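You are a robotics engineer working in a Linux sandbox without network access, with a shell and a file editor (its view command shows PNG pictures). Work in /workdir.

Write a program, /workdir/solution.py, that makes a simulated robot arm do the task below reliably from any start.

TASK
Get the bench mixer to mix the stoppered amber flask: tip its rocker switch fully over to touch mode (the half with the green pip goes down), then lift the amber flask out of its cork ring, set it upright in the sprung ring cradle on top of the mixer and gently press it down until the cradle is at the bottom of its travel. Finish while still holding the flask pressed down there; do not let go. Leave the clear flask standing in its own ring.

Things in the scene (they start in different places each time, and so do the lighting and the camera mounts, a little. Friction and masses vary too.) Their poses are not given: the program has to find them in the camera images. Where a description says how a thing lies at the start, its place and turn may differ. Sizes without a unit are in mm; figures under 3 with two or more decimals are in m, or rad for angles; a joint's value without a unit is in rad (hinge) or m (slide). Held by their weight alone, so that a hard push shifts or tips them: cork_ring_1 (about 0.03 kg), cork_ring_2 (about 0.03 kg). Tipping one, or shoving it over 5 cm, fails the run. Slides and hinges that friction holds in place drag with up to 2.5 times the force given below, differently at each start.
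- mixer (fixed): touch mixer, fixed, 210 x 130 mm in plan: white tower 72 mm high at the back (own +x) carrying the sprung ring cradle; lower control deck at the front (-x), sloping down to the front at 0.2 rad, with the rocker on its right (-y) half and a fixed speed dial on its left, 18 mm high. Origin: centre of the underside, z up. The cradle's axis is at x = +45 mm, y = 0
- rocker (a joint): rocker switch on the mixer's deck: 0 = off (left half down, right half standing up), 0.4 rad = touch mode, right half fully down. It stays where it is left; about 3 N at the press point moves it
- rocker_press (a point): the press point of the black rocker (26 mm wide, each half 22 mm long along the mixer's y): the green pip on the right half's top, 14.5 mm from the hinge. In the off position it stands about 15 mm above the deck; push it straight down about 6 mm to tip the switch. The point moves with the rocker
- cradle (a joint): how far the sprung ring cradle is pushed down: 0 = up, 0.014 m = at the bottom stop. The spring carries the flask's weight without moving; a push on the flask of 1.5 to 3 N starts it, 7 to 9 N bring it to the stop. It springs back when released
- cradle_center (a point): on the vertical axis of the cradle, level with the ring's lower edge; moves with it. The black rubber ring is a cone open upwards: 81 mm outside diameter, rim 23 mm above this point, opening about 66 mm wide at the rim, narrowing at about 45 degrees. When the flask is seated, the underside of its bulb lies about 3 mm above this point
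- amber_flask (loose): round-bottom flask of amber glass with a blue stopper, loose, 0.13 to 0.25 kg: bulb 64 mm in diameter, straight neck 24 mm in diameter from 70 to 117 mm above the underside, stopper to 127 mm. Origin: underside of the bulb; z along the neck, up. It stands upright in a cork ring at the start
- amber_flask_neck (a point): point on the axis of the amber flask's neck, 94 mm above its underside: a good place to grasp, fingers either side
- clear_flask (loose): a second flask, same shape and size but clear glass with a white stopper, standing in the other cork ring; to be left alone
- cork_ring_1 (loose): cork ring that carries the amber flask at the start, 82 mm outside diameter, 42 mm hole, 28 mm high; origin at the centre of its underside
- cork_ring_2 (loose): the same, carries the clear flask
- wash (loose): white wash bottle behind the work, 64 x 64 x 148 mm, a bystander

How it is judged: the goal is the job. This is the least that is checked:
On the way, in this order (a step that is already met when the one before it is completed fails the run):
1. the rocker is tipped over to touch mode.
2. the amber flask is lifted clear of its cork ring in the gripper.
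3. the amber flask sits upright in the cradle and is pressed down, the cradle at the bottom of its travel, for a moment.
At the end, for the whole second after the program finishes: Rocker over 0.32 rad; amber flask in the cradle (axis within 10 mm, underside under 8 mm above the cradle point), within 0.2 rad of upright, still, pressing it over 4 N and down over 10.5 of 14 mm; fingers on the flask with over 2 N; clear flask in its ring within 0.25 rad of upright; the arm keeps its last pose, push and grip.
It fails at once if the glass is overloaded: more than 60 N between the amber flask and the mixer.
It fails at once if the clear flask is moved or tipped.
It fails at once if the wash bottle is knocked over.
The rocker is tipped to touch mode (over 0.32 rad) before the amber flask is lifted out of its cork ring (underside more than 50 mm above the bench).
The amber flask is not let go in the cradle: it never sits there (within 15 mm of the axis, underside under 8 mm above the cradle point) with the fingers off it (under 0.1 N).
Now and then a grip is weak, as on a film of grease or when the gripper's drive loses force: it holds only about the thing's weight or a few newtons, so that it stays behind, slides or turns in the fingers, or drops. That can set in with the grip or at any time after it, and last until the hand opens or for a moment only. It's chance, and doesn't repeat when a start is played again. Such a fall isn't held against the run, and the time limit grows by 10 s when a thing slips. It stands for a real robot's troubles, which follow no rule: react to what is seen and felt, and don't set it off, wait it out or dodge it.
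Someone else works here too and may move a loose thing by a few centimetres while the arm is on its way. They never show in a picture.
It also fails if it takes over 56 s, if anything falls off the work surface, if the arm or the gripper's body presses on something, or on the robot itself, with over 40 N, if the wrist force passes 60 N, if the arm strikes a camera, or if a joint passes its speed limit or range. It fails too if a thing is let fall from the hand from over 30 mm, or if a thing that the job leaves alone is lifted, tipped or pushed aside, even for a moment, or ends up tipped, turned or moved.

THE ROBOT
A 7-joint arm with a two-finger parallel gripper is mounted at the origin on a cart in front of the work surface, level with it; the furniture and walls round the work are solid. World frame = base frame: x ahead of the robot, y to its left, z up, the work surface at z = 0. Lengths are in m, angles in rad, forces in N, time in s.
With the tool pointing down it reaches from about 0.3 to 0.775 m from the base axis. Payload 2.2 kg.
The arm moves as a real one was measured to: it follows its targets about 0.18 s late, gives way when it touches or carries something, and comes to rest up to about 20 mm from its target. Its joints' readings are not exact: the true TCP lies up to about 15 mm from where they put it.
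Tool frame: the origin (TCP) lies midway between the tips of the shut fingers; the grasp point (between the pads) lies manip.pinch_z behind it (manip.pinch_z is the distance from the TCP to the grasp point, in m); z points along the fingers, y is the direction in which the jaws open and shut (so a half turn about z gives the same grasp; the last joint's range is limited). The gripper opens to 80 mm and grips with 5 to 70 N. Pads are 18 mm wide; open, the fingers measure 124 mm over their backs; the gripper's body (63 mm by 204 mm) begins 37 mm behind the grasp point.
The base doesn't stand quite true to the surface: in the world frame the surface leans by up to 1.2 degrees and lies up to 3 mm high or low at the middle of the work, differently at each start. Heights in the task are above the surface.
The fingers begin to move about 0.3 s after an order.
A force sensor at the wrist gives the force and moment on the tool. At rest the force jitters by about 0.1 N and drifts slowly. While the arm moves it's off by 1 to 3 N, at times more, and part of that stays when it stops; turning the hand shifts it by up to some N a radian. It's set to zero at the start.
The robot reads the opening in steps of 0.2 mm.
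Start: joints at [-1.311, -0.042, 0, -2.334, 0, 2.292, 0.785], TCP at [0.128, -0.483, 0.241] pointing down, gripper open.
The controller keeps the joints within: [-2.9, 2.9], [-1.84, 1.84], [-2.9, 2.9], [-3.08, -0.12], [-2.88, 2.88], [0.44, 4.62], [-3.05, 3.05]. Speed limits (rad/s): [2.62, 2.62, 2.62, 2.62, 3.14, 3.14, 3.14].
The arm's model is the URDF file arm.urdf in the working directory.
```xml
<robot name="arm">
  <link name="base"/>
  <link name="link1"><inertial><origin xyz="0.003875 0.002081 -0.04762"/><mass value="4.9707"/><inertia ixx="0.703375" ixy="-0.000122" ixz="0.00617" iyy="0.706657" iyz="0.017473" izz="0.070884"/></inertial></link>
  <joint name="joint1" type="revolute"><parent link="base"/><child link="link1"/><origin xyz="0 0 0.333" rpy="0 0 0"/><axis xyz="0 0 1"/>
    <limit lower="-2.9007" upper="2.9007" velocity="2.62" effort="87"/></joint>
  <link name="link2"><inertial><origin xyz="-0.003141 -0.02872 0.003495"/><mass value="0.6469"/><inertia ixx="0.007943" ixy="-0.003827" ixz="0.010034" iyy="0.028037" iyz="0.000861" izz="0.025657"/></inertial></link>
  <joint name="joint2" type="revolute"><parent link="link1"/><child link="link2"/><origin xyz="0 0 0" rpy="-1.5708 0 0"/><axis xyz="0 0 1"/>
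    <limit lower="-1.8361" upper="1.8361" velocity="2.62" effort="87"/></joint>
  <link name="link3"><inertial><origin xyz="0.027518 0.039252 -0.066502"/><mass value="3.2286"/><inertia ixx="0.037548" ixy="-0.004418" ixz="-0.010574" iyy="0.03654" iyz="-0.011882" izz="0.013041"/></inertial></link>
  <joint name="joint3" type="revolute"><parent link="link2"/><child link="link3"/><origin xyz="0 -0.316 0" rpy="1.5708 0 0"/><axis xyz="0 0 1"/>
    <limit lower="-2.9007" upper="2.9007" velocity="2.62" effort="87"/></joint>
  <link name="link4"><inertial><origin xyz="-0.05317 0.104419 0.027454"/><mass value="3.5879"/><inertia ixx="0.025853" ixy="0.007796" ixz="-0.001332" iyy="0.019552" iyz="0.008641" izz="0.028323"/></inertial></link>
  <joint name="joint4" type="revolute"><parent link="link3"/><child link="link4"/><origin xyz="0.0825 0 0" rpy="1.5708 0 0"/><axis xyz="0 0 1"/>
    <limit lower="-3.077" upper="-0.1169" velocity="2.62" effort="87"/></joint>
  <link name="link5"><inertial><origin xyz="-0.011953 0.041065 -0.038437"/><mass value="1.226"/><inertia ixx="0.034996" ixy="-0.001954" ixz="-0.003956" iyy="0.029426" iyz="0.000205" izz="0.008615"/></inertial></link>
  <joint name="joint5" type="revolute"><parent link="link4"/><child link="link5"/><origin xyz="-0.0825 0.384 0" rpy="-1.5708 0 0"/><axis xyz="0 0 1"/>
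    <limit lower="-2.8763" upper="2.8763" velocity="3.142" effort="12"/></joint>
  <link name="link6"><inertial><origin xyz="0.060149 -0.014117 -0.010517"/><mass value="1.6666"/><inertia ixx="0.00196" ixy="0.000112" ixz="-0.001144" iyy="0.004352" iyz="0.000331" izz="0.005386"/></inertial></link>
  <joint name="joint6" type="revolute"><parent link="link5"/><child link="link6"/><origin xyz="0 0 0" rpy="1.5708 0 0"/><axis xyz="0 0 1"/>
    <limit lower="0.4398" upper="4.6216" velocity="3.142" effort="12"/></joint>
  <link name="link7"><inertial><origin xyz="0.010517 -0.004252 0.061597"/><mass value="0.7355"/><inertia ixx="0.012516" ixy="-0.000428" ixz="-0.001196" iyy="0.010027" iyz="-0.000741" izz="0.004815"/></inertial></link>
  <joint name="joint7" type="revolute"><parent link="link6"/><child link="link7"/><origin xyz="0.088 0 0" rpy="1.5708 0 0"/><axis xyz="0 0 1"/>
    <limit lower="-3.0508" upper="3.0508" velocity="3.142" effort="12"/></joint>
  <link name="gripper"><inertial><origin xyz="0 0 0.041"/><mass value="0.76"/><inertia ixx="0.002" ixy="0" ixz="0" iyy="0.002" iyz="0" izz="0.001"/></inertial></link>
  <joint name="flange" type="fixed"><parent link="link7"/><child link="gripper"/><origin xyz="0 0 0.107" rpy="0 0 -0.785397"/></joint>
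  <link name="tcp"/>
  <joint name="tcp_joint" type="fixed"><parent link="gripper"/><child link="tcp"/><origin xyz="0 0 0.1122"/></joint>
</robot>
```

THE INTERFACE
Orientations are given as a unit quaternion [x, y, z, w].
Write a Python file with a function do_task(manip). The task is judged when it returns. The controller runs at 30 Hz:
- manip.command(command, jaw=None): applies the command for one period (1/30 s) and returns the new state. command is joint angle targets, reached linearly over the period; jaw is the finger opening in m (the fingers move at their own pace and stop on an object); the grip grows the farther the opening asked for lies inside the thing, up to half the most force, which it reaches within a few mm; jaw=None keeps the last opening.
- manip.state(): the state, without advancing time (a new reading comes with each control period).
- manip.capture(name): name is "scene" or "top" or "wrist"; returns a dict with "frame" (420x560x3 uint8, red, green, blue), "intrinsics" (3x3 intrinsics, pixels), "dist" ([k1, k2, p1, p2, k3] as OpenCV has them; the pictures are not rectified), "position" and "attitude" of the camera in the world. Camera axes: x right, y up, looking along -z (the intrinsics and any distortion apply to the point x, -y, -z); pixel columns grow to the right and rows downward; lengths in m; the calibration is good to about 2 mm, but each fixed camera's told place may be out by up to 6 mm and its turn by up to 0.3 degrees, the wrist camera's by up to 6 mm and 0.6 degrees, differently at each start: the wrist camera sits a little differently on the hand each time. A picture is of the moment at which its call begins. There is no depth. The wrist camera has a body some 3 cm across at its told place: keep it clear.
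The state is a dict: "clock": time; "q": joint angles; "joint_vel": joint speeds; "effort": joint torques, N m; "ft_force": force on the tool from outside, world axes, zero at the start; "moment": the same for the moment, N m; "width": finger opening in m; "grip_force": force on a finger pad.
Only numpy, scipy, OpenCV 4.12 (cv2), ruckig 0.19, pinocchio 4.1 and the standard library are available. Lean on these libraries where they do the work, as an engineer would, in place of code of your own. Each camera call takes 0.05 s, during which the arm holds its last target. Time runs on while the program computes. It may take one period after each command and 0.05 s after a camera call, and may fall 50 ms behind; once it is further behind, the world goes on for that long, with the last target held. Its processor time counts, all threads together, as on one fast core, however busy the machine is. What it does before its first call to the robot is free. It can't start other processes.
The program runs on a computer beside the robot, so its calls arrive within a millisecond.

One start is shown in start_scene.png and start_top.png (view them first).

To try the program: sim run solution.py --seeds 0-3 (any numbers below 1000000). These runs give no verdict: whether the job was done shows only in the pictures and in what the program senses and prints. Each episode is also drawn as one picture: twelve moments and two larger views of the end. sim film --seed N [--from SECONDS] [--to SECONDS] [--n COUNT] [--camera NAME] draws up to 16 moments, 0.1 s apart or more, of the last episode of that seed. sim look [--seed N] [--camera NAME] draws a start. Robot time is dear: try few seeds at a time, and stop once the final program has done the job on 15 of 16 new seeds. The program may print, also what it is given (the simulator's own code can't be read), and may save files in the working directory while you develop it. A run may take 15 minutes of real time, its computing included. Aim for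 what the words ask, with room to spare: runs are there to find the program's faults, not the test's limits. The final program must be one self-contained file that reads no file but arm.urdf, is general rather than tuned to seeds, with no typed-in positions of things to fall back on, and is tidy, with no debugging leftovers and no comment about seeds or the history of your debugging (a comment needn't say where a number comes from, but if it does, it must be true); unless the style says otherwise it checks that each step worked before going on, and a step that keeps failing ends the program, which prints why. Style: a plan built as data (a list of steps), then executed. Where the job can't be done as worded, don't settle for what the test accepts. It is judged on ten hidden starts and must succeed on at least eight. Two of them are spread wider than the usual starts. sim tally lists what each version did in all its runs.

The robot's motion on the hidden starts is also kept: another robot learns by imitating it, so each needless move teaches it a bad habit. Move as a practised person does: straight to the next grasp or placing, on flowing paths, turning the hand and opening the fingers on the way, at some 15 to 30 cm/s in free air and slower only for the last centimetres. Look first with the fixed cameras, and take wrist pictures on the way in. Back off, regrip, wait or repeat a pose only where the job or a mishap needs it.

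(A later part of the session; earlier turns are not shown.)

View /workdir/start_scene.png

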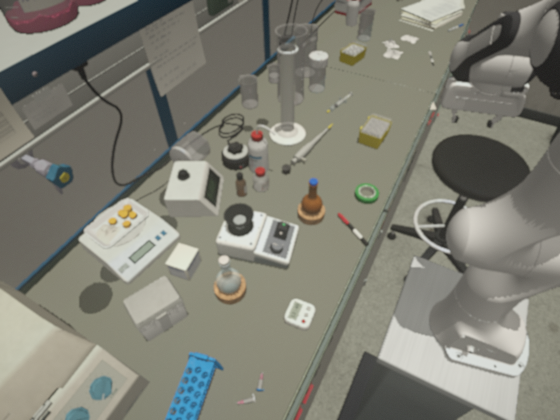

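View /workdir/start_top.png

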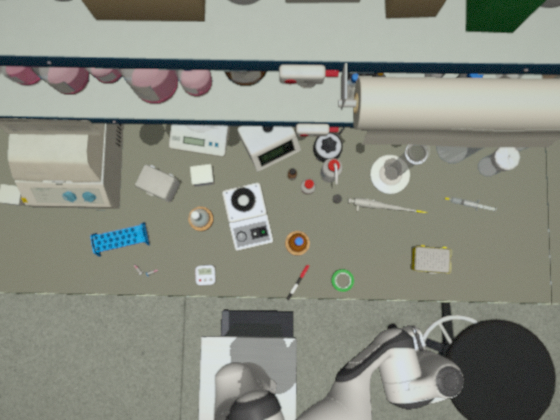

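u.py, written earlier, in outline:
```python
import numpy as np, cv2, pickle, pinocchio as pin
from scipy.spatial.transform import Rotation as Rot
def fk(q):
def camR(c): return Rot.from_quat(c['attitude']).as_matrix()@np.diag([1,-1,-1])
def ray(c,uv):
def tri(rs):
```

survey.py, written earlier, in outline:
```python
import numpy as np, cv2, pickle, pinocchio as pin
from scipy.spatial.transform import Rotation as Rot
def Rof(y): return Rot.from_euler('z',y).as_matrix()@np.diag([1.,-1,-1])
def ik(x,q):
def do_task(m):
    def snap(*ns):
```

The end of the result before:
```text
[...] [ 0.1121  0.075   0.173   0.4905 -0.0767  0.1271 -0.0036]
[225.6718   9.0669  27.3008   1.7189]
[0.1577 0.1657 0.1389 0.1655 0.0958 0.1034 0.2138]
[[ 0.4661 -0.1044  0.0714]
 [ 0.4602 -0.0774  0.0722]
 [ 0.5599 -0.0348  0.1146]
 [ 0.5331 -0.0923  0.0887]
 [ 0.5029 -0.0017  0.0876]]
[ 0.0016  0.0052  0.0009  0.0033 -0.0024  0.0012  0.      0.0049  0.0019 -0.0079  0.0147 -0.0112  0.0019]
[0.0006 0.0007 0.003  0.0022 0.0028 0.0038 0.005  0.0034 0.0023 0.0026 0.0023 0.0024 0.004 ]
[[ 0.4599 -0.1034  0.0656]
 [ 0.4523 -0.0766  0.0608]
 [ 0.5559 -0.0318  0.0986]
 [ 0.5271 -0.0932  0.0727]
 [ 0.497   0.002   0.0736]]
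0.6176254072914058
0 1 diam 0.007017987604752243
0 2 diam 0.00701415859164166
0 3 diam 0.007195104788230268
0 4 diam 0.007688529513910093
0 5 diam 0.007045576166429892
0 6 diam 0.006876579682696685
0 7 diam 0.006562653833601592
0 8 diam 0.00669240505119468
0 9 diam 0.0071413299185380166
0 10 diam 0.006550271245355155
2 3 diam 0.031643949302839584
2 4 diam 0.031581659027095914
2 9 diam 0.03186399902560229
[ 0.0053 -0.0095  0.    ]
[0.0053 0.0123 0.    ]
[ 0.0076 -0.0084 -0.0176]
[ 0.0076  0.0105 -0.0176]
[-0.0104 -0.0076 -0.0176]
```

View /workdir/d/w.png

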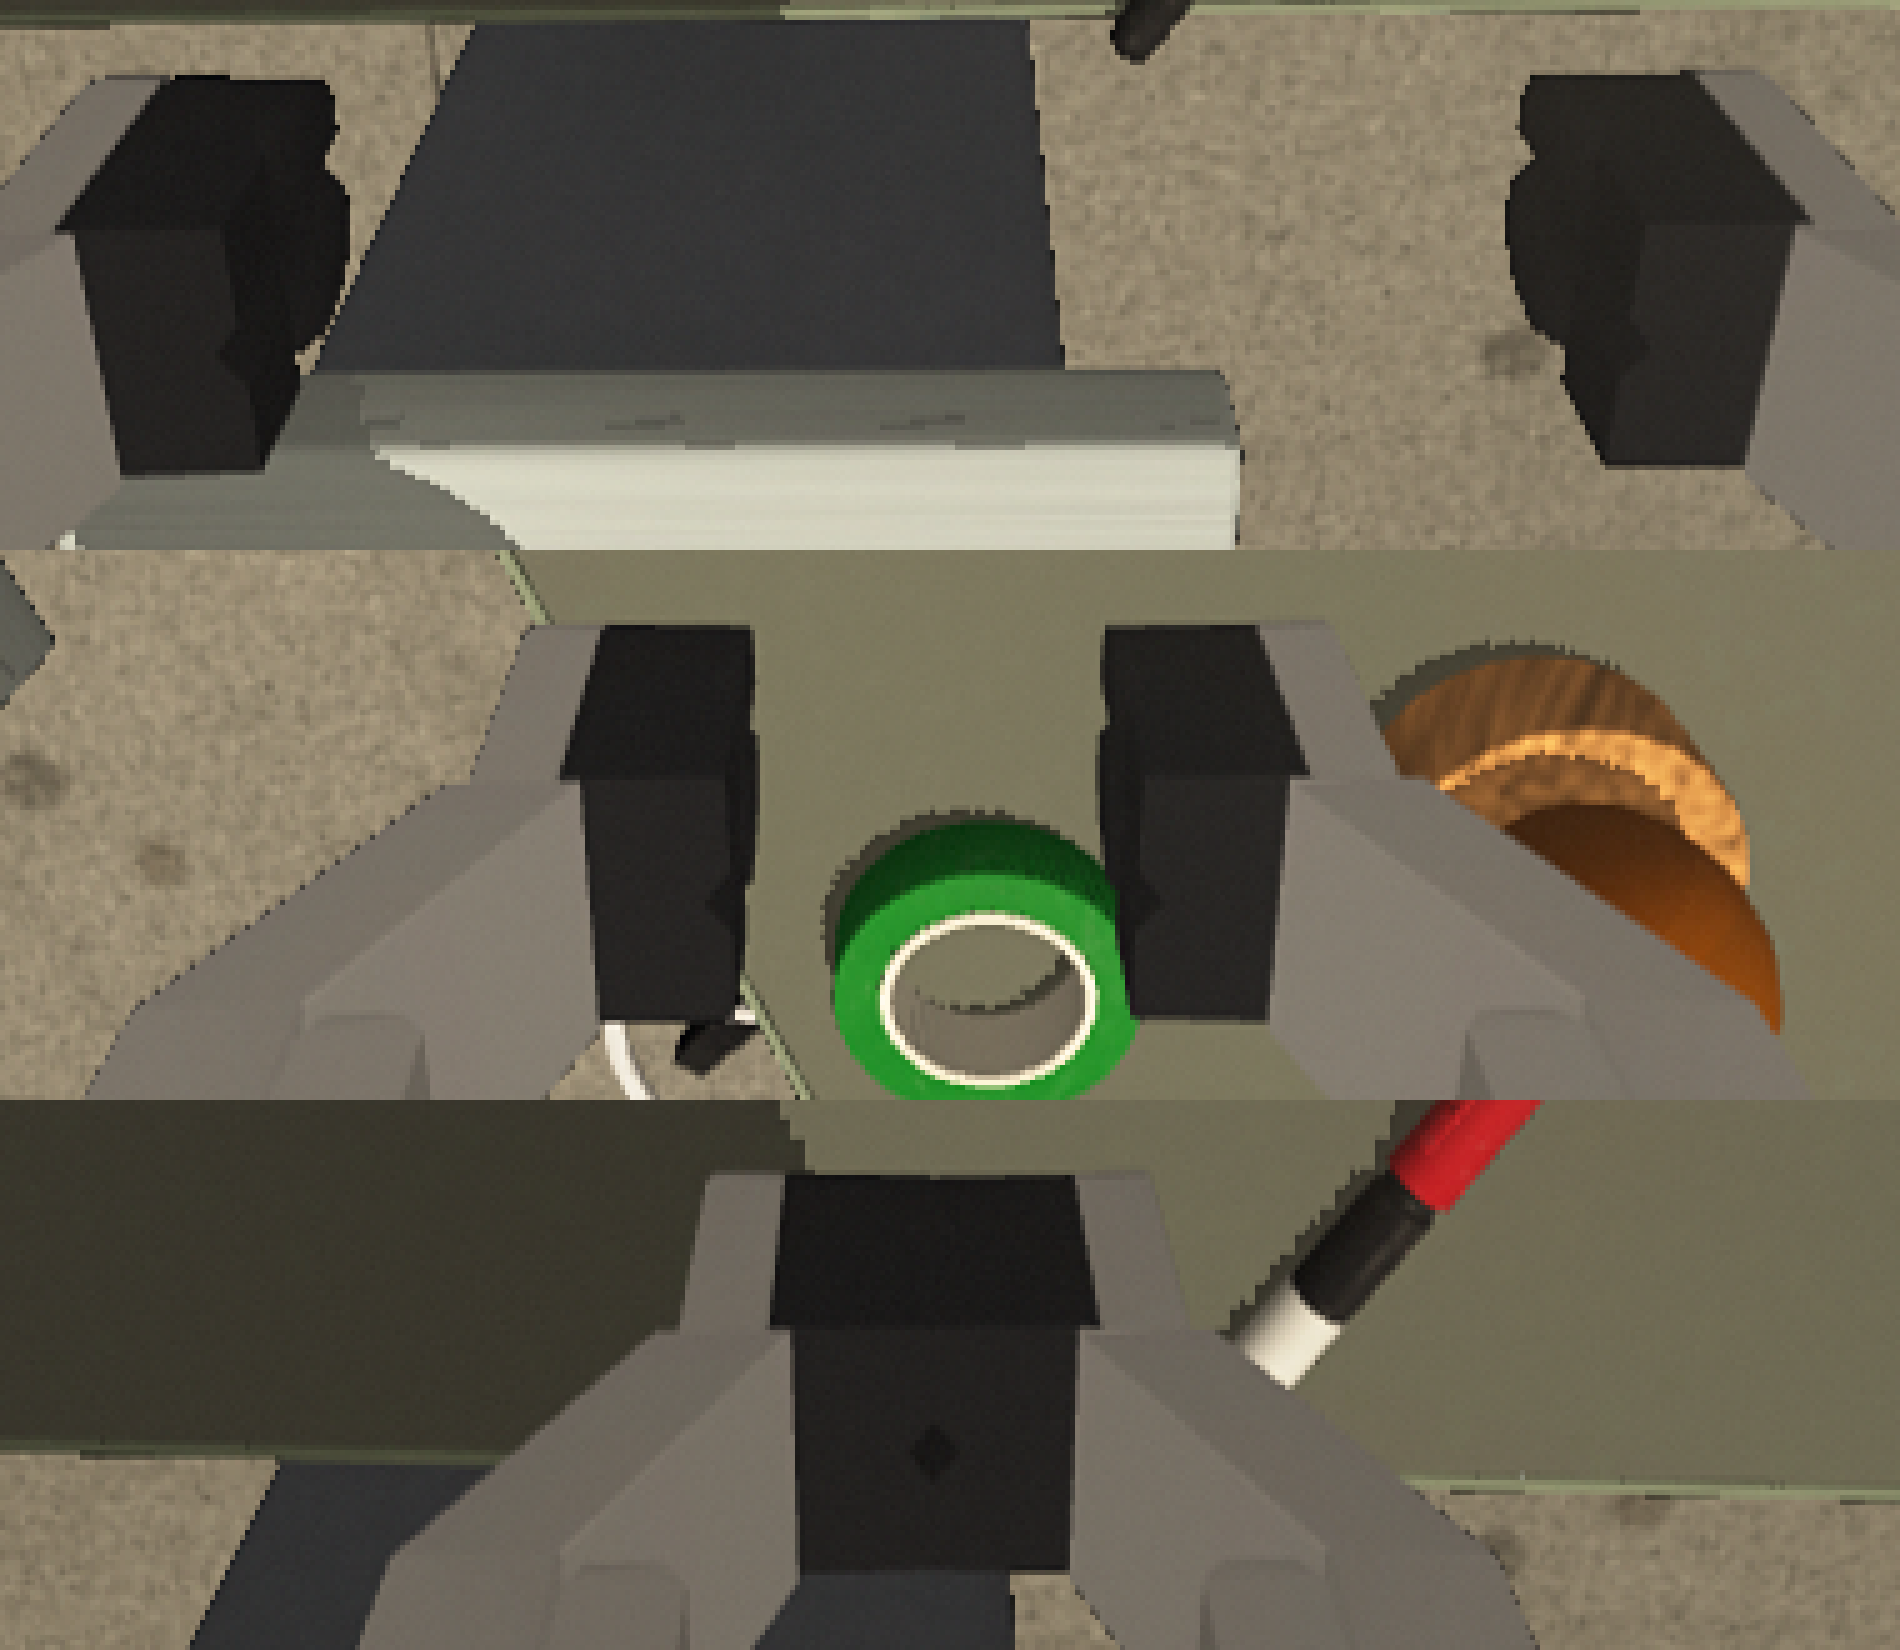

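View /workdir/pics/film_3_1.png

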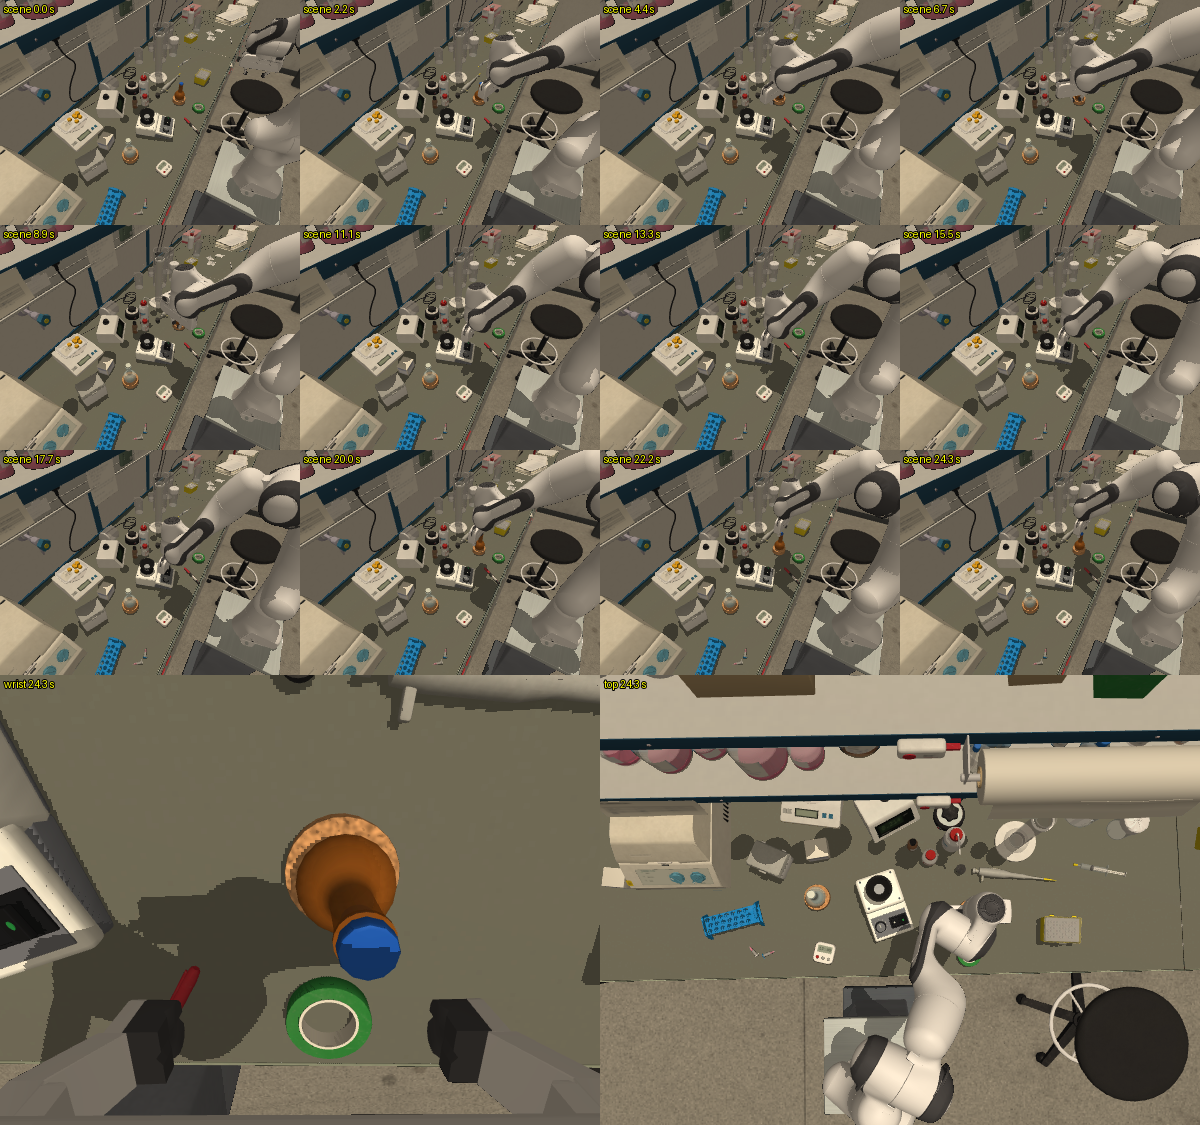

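```bash
cd /workdir; for s in $(seq 2 31); do f=$(sim look --seed $s --camera wrist | cut -d' ' -f2); mv $f d/wr_$s.png; done
for s in $(seq 14 45); do f=$(sim look --seed $s --camera top | cut -d' ' -f2); mv $f d/top_$s.png; done
for s in $(seq 2 13); do cp pics/look_$((2*s)).png d/top_$s.png; done
cat > pad.py <<'E'
from u import *
import glob,time
log,pics=pickle.load(open('d/survey.pkl','rb'))
W=[(s,c) for n,s,c in pics if n=='wrist']
T=fk(W[0][0]['q']);pc=T.actInv(W[0][1]['position']);Rc=T.rotation.T@camR(W[0][1]);K=W[0][1]['intrinsics']
print([s['width'] for s,c in W])
# x, y outside the pad face, z
A0,A,B,B1,C,C0=np.array([[8.5,0,-3.4],[8.5,9.3,-3.4],[8.5,9.2,-17.6],[8.3,8.1,-17.8],[-8.3,8.0,-18.4],[-8.3,0,-18.4]])*1e-3
def cal(fr,w=.08):
    g=np.log(cv2.cvtColor(fr,cv2.COLOR_RGB2GRAY).astype(np.float32)+8)
    P=[];N=[]
    pr=lambda p:(p@K.T)[...,:2]/p[...,2:]
    for s in(-1,1):
        f=lambda p:((p+[0,w/2,0])*[1,s,1]-pc)@Rc
        for a,b in((A0,A),(A,B),(B1,C),(C,C0)):
            d=pr(f(b))-pr(f(a));n=s*np.array([d[1],-d[0]])/np.linalg.norm(d)
            for u in np.linspace(.15,.85,6): P.append(f(a+u*(b-a)));N.append(n)
    P=np.array(P);N=np.array(N);best=np.zeros(3)
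    for step,n,gap in((.001,9,3),(.00025,6,1)):
        G=best+step*(np.indices((2*n+1,)*3).reshape(3,-1).T-n);uv=pr(P-(G@Rc)[:,None]);b=cv2.GaussianBlur(g,(0,0),gap*.7)
        sm=lambda x:cv2.remap(b,x.astype(np.float32),None,1)
        sc=np.tanh(sm(uv+gap*N)-sm(uv-gap*N)).mean(1);best=G[sc.argmax()]
    return np.r_[best*1e3,sc.max()]
t=time.time();print([cal(c['frame'],min(.08,s['width'])) for s,c in W[:10]],time.time()-t)
R=np.array([cal(cv2.imread(f)[...,::-1].copy()) for f in glob.glob('d/wr_*')]);print(R,R.mean(0),R.min(0),R.max(0))
W=(W[2:5]+W[7:])[1:]
cv2.imwrite('d/w.png',np.vstack([np.hstack([cv2.resize(W[11][1]['frame'][120:300,220:420,::-1],None,fx=4,fy=4,interpolation=0),cv2.resize((255*(W[6][1]['frame'][160:268,240:360,::-1]/255.)**.45).astype(np.uint8),(800,720))]),np.hstack([cv2.resize(pics[i][2]['frame'][...,::-1],(800,600)) for i in(0,1)])]))
qs=np.array([s['q'] for _,s in log]);v=np.array([s['joint_vel'] for _,s in log]);t=np.array([s['clock'] for _,s in log]);a=np.gradient(v,t,axis=0)
r=np.array([s['effort']-pin.rnea(M,D,qs[i],v[i],a[i]) for i,(_,s) in enumerate(log)])
for j in range(7): print(j,[np.round(np.median(r[m,j]),2) if m.any() else None for m in (v[:,j]<-.15,(v[:,j]<-.01)&(v[:,j]>-.15),(v[:,j]>.01)&(v[:,j]<.15),v[:,j]>.15)])
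E
python3 pad.py
```

View /workdir/d/w.png

```text
[0.0804, 0.0804, 0.0804, 0.0804, 0.0804, 0.0804, 0.0804, 0.0804, 0.04992, 0.024, 0.00048, 0.00048, 0.00048, 0.00048, 0.066, 0.07992, 0.07992]
[array([1.75  , 4.25  , 2.25  , 0.6229]), array([1.75  , 4.25  , 2.25  , 0.6211]), array([1.75  , 4.25  , 2.25  , 0.6109]), array([1.75  , 4.25  , 2.25  , 0.6356]), array([1.75  , 4.25  , 2.25  , 0.6386]), array([1.75  , 4.25  , 2.25  , 0.6358]), array([1.75 , 4.25 , 2.25 , 0.639]), array([1.75  , 4.25  , 2.25  , 0.6385]), array([2.    , 4.25  , 1.75  , 0.6709]), array([2.25  , 4.25  , 1.5   , 0.6335])] 0.14366626739501953
[[ 1.25    3.25    1.5     0.5327]
 [-0.75    2.      2.75    0.7358]
 [ 2.      3.75    2.      0.608 ]
 [-4.5    -1.25   -1.5     0.6486]
 [-1.25   -0.25    3.75    0.6802]
 [ 2.25   -0.5     4.25    0.5382]
 [ 0.75    2.5     2.5     0.5135]
 [ 3.      3.75   -1.5     0.6281]
 [-1.75    0.     -3.5     0.5233]
 [ 0.25   -0.25    6.25    0.5569]
 [ 2.     -1.25    2.5     0.6075]
 [-0.5    -2.25    3.      0.6165]
 [-4.25    1.25    5.      0.4994]
 [-2.25    5.5     5.      0.5646]
 [-2.75    3.     -1.      0.709 ]
 [-0.75   -1.75    5.5     0.6151]
 [ 2.75   -0.75    5.5     0.6121]
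 [ 4.25   -1.25   -0.25    0.5477]
 [-0.25   -2.5     4.      0.602 ]
 [ 3.25   -0.25   -1.      0.5688]
 [-2.75    0.5     5.      0.6684]
 [-0.75   -3.     -0.75    0.6734]
 [ 2.25    1.25    4.75    0.5571]
 [ 1.75   -0.5    -0.5     0.6989]
 [ 3.75    1.25    3.      0.6499]
 [-4.75    4.5    -1.      0.6499]
 [-2.5     0.25    2.75    0.6788]
 [-1.25   -0.25    3.5     0.6056]
 [-3.5    -3.75    2.      0.4847]
 [ 3.75   -0.5     0.75    0.5759]] [-0.0417  0.4167  2.1417  0.605 ] [-4.75   -3.75   -3.5     0.4847] [4.25   5.5    6.25   0.7358]
0 [np.float64(-0.97), np.float64(-0.9), np.float64(0.65), np.float64(1.2)]
1 [np.float64(-2.06), np.float64(-2.07), np.float64(0.32), np.float64(0.4)]
2 [None, np.float64(-0.6), np.float64(1.2), None]
3 [np.float64(0.37), np.float64(0.23), np.float64(2.3), np.float64(2.49)]
4 [None, None, None, None]
5 [np.float64(-0.55), np.float64(-0.56), np.float64(0.56), np.float64(0.59)]
6 [np.float64(-0.54), np.float64(-0.53), np.float64(0.51), np.float64(0.57)]
```

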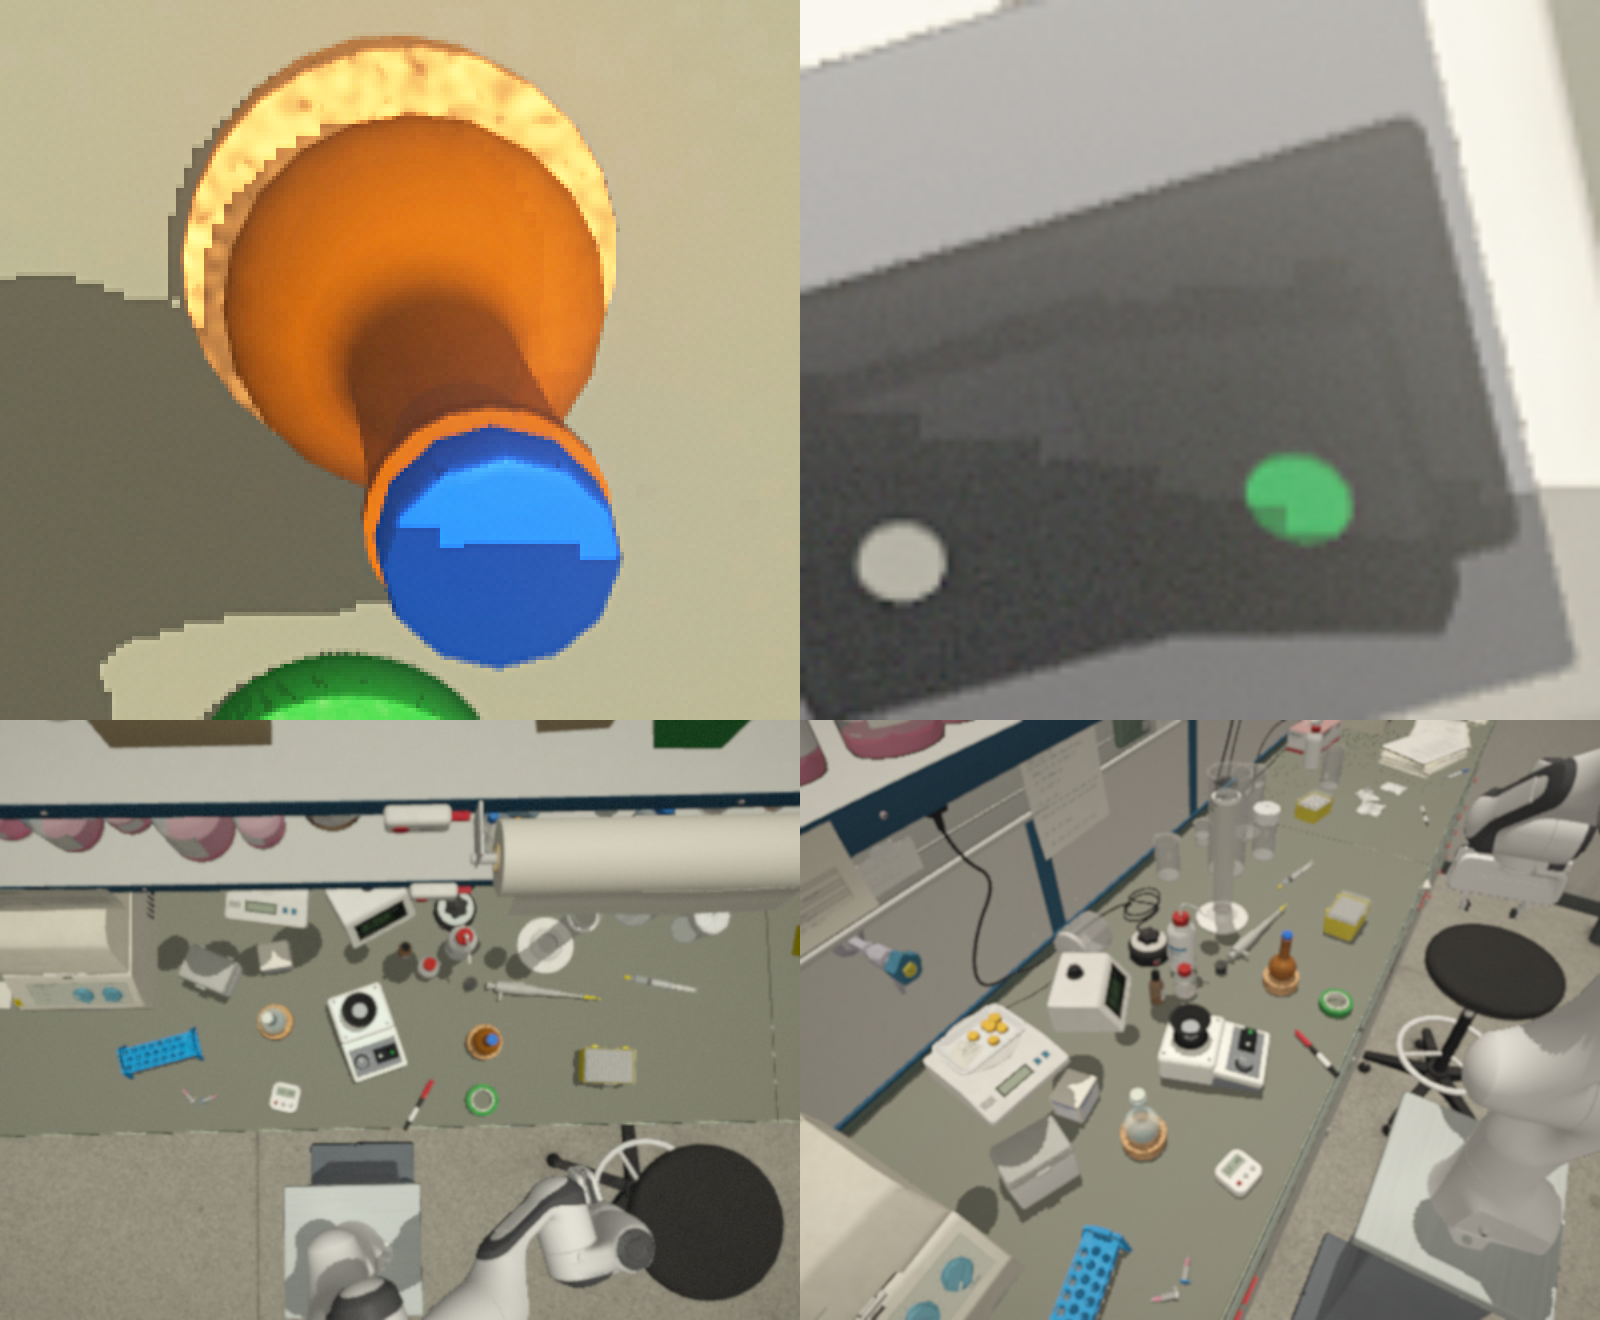

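```bash
cd /workdir; cat > m2.py <<'E'
from u import *
from scipy.optimize import least_squares
log,pics=pickle.load(open('d/survey.pkl','rb'))
top,sc=pics[0][2],pics[1][2]
at=lambda r,z:r[0]+r[1]*(z-r[0][2])/r[1][2]
for z in (.4,.5,.55,.6,.65): print('shelf',z,at(ray(top,(200,118)),z)[0],at(ray(sc,(0,85)),z)[0],at(ray(sc,(30,95)),z)[0])
W=[(s,c) for n,s,c in pics if n=='wrist'];W=(W[2:5]+W[7:])[1:]
for s,c in W: c['position']=c['position']+fk(s['q']).rotation@[.00175,.00425,.0007]
def circ(P):
    x=np.linalg.lstsq(np.c_[2*P,np.ones(len(P))],(P**2).sum(1),rcond=None)[0];return np.r_[x[:2],np.sqrt(x[2]+x[:2]@x[:2])]
for i in (10,11):
    c=W[i][1];h=cv2.cvtColor(c['frame'],cv2.COLOR_RGB2HSV);m=cv2.inRange(h,(98,120,40),(125,255,255))
    ct=max(cv2.findContours(m,0,1)[0],key=len)[:,0]
    for z in (.135,.14,.145,.15):
        P=np.array([at(ray(c,u),z)[:2] for u in ct]);d=P.mean(0)-c['position'][:2];d/=np.linalg.norm(d);print(i,z,circ(P[(P-P.mean(0))@d>.001]),circ(P[(P-P.mean(0))@d<-.002]))
print(h[170,320],h[155,320],h[140,320],h[210,330],h[165,278],h[131,320])
for i,ps in ((3,[(3,609),(20,579),(50,572),(10,645),(40,676),(77,686),(110,673),(127,637)]),(9,[(83,1290),(93,1330),(125,1368),(170,1381),(215,1366),(245,1325)])):
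    c=W[i][1];print('disc',at(ray(c,{3:(84,202),9:(180,42)}[i]),.103))
    for z in (.125,.13,.135,.14): print('rim',i,z,circ(np.array([at(ray(c,(u,v%420)),z)[:2] for u,v in ps])))
c=W[3][1];S=np.array([at(ray(c,u),.077) for u in((41,125),(157,133),(163,252))]);print(S,np.linalg.norm(np.diff(S,axis=0),axis=1))
E
python3 m2.py
cat > tune.py <<'E'
from u import *
from survey import ik
log,_=pickle.load(open('d/survey.pkl','rb'))
class Arm:
    def __init__(s,q,delay=.02,k=1,f=1):
        s.q=q.copy();s.v=np.zeros(7);s.c=q.copy();s.buf=[q.copy()]*int(delay*600);s.k=k;s.f=f*np.array([1,1.2,.9,1.05,.55,.55,.53])
    def step(s,c,n=20):
        for i in range(n):
            s.buf.append(s.c+(c-s.c)*(i+1)/n);e=s.buf.pop(0)-s.q
            J=pin.computeFrameJacobian(M,D,s.q,M.getFrameId('gripper'),pin.LOCAL_WORLD_ALIGNED)
            K=s.k*(np.diag([30,29.4,40,32.8,28,23.6,8.4])+J.T@np.diag([226]*3+[9]*3)@J);B=s.k*(np.diag([5.3,6.2,6,8.7,4,3.1,1.3])+J.T@np.diag([27]*3+[1.7]*3)@J)
            H=pin.crba(M,D,s.q)+.1*np.eye(7);A=H*600+B;b=H@s.v*600+K@e+[0,.9,0,-.85,0,.1,0];v=s.v.copy()
            for _ in range(4):
                for j in range(7):
                    r=b[j]-A[j]@v+A[j,j]*v[j];v[j]=np.sign(r)*max(0,abs(r)-s.f[j])/A[j,j]
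            s.v=v;s.q=s.q+v/600
        s.c=c.copy()
L=[l for l in log if 18.05<l[1]['clock']<19.05]
for dl in (0,.02,.04,.06):
    i0=[i for i,l in enumerate(log) if l is L[0]][0];a=Arm(log[i0][1]['q'],dl);a.c=L[0][0];a.buf=[a.c]*len(a.buf);E=[]
    for c,s in L: a.step(c);E.append(a.q-s['q'])
    print(dl,np.abs(E).max(0))
x0=np.array([.44,-.2,.2,0]);q0=ik(x0,ik(x0,log[100][0]));way=[x0,[.46,-.05,.2,0],[.46,-.05,.1,0],[.455,-.055,.08,0],[.455,-.055,.08,0]];R=[]
for a,b in zip(way,way[1:]):
    for u in np.arange(30)/30: q0=ik(np.array(a)+(np.array(b)-a)*u*u*(3-2*u),q0);R.append(q0)
R=np.array(R);V=np.gradient(R,axis=0)*30;pan=[]
for kp,ki,kd,lead in((0,2,0,.0),(1,4,.05,0),(1,4,.05,.1),(2,6,.15,.1),(2,10,.15,.1),(3,12,.2,.1)):
    a=Arm(R[0],.03);I=np.zeros(7);E=[];t=np.arange(len(R))/30;lag=.19-lead
    Rd=np.array([np.interp(t-lag-1/30,t,r) for r in R.T]).T;Vd=np.gradient(Rd,axis=0)*30
    for i in range(len(R)):
        e=Rd[i]-a.q;I+=ki*e/30;E.append(1e3*(fk(Rd[i]).translation-fk(a.q).translation))
        a.step(R[i]+lead*V[i]+kp*e*[1,1,1,1,.6,.6,.6]+I+kd*(Vd[i]-a.v)*[1,1,1,1,0,0,0])
    pan.append((str((kp,ki,kd,lead)),E))
plot('d/p.png',t,pan)
E
python3 tune.py
```

View /workdir/d/p.png

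```text
shelf 0.4 0.7566500906849194 1.1969376753783243 1.0924451853673245
shelf 0.5 0.7327266095195031 0.988126942129564 0.9063481064144139
shelf 0.55 0.7207648689367949 0.8837215755051837 0.8132995669379586
shelf 0.6 0.7088031283540868 0.7793162088808037 0.7202510274615034
shelf 0.65 0.6968413877713786 0.6749108422564234 0.627202487985048
10 0.135 [ 0.4789 -0.3316  0.013 ] [ 0.4814 -0.3305  0.0126]
10 0.14 [ 0.4808 -0.3308  0.0126] [ 0.4832 -0.3297  0.0122]
10 0.145 [ 0.4827 -0.3299  0.0123] [ 0.4851 -0.3288  0.0119]
10 0.15 [ 0.4846 -0.329   0.0119] [ 0.4869 -0.328   0.0115]
11 0.135 [ 0.4759 -0.3317  0.0134] [ 0.4798 -0.3301  0.013 ]
11 0.14 [ 0.4786 -0.3306  0.0129] [ 0.4824 -0.3291  0.0125]
11 0.145 [ 0.4812 -0.3295  0.0124] [ 0.4849 -0.3281  0.012 ]
11 0.15 [ 0.4839 -0.3285  0.0119] [ 0.4875 -0.327   0.0115]
[ 14 227 219] [ 13 215 196] [ 24 131 254] [ 11 190 130] [ 24 132 254] [ 14 161 204]
disc [ 0.5661 -0.0328  0.103 ]
rim 3 0.125 [ 0.5664 -0.0326  0.0408]
rim 3 0.13 [ 0.5638 -0.0355  0.0398]
rim 3 0.135 [ 0.5612 -0.0384  0.0388]
rim 3 0.14 [ 0.5586 -0.0414  0.0378]
disc [ 0.5638 -0.0337  0.103 ]
rim 9 0.125 [ 0.5622 -0.0325  0.0405]
rim 9 0.13 [ 0.5613 -0.0341  0.0394]
rim 9 0.135 [ 0.5604 -0.0357  0.0382]
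rim 9 0.14 [ 0.5595 -0.0373  0.0371]
[[ 0.621  -0.0681  0.077 ]
 [ 0.5377 -0.0961  0.077 ]
 [ 0.5055  0.0002  0.077 ]] [0.0879 0.1016]
0 [0.0021 0.0104 0.0042 0.0033 0.     0.0141 0.    ]
0.02 [0.0026 0.0057 0.0042 0.0044 0.     0.0105 0.    ]
0.04 [0.0031 0.013  0.0042 0.0056 0.     0.0163 0.    ]
0.06 [0.0038 0.0225 0.0043 0.0069 0.     0.0248 0.    ]
```

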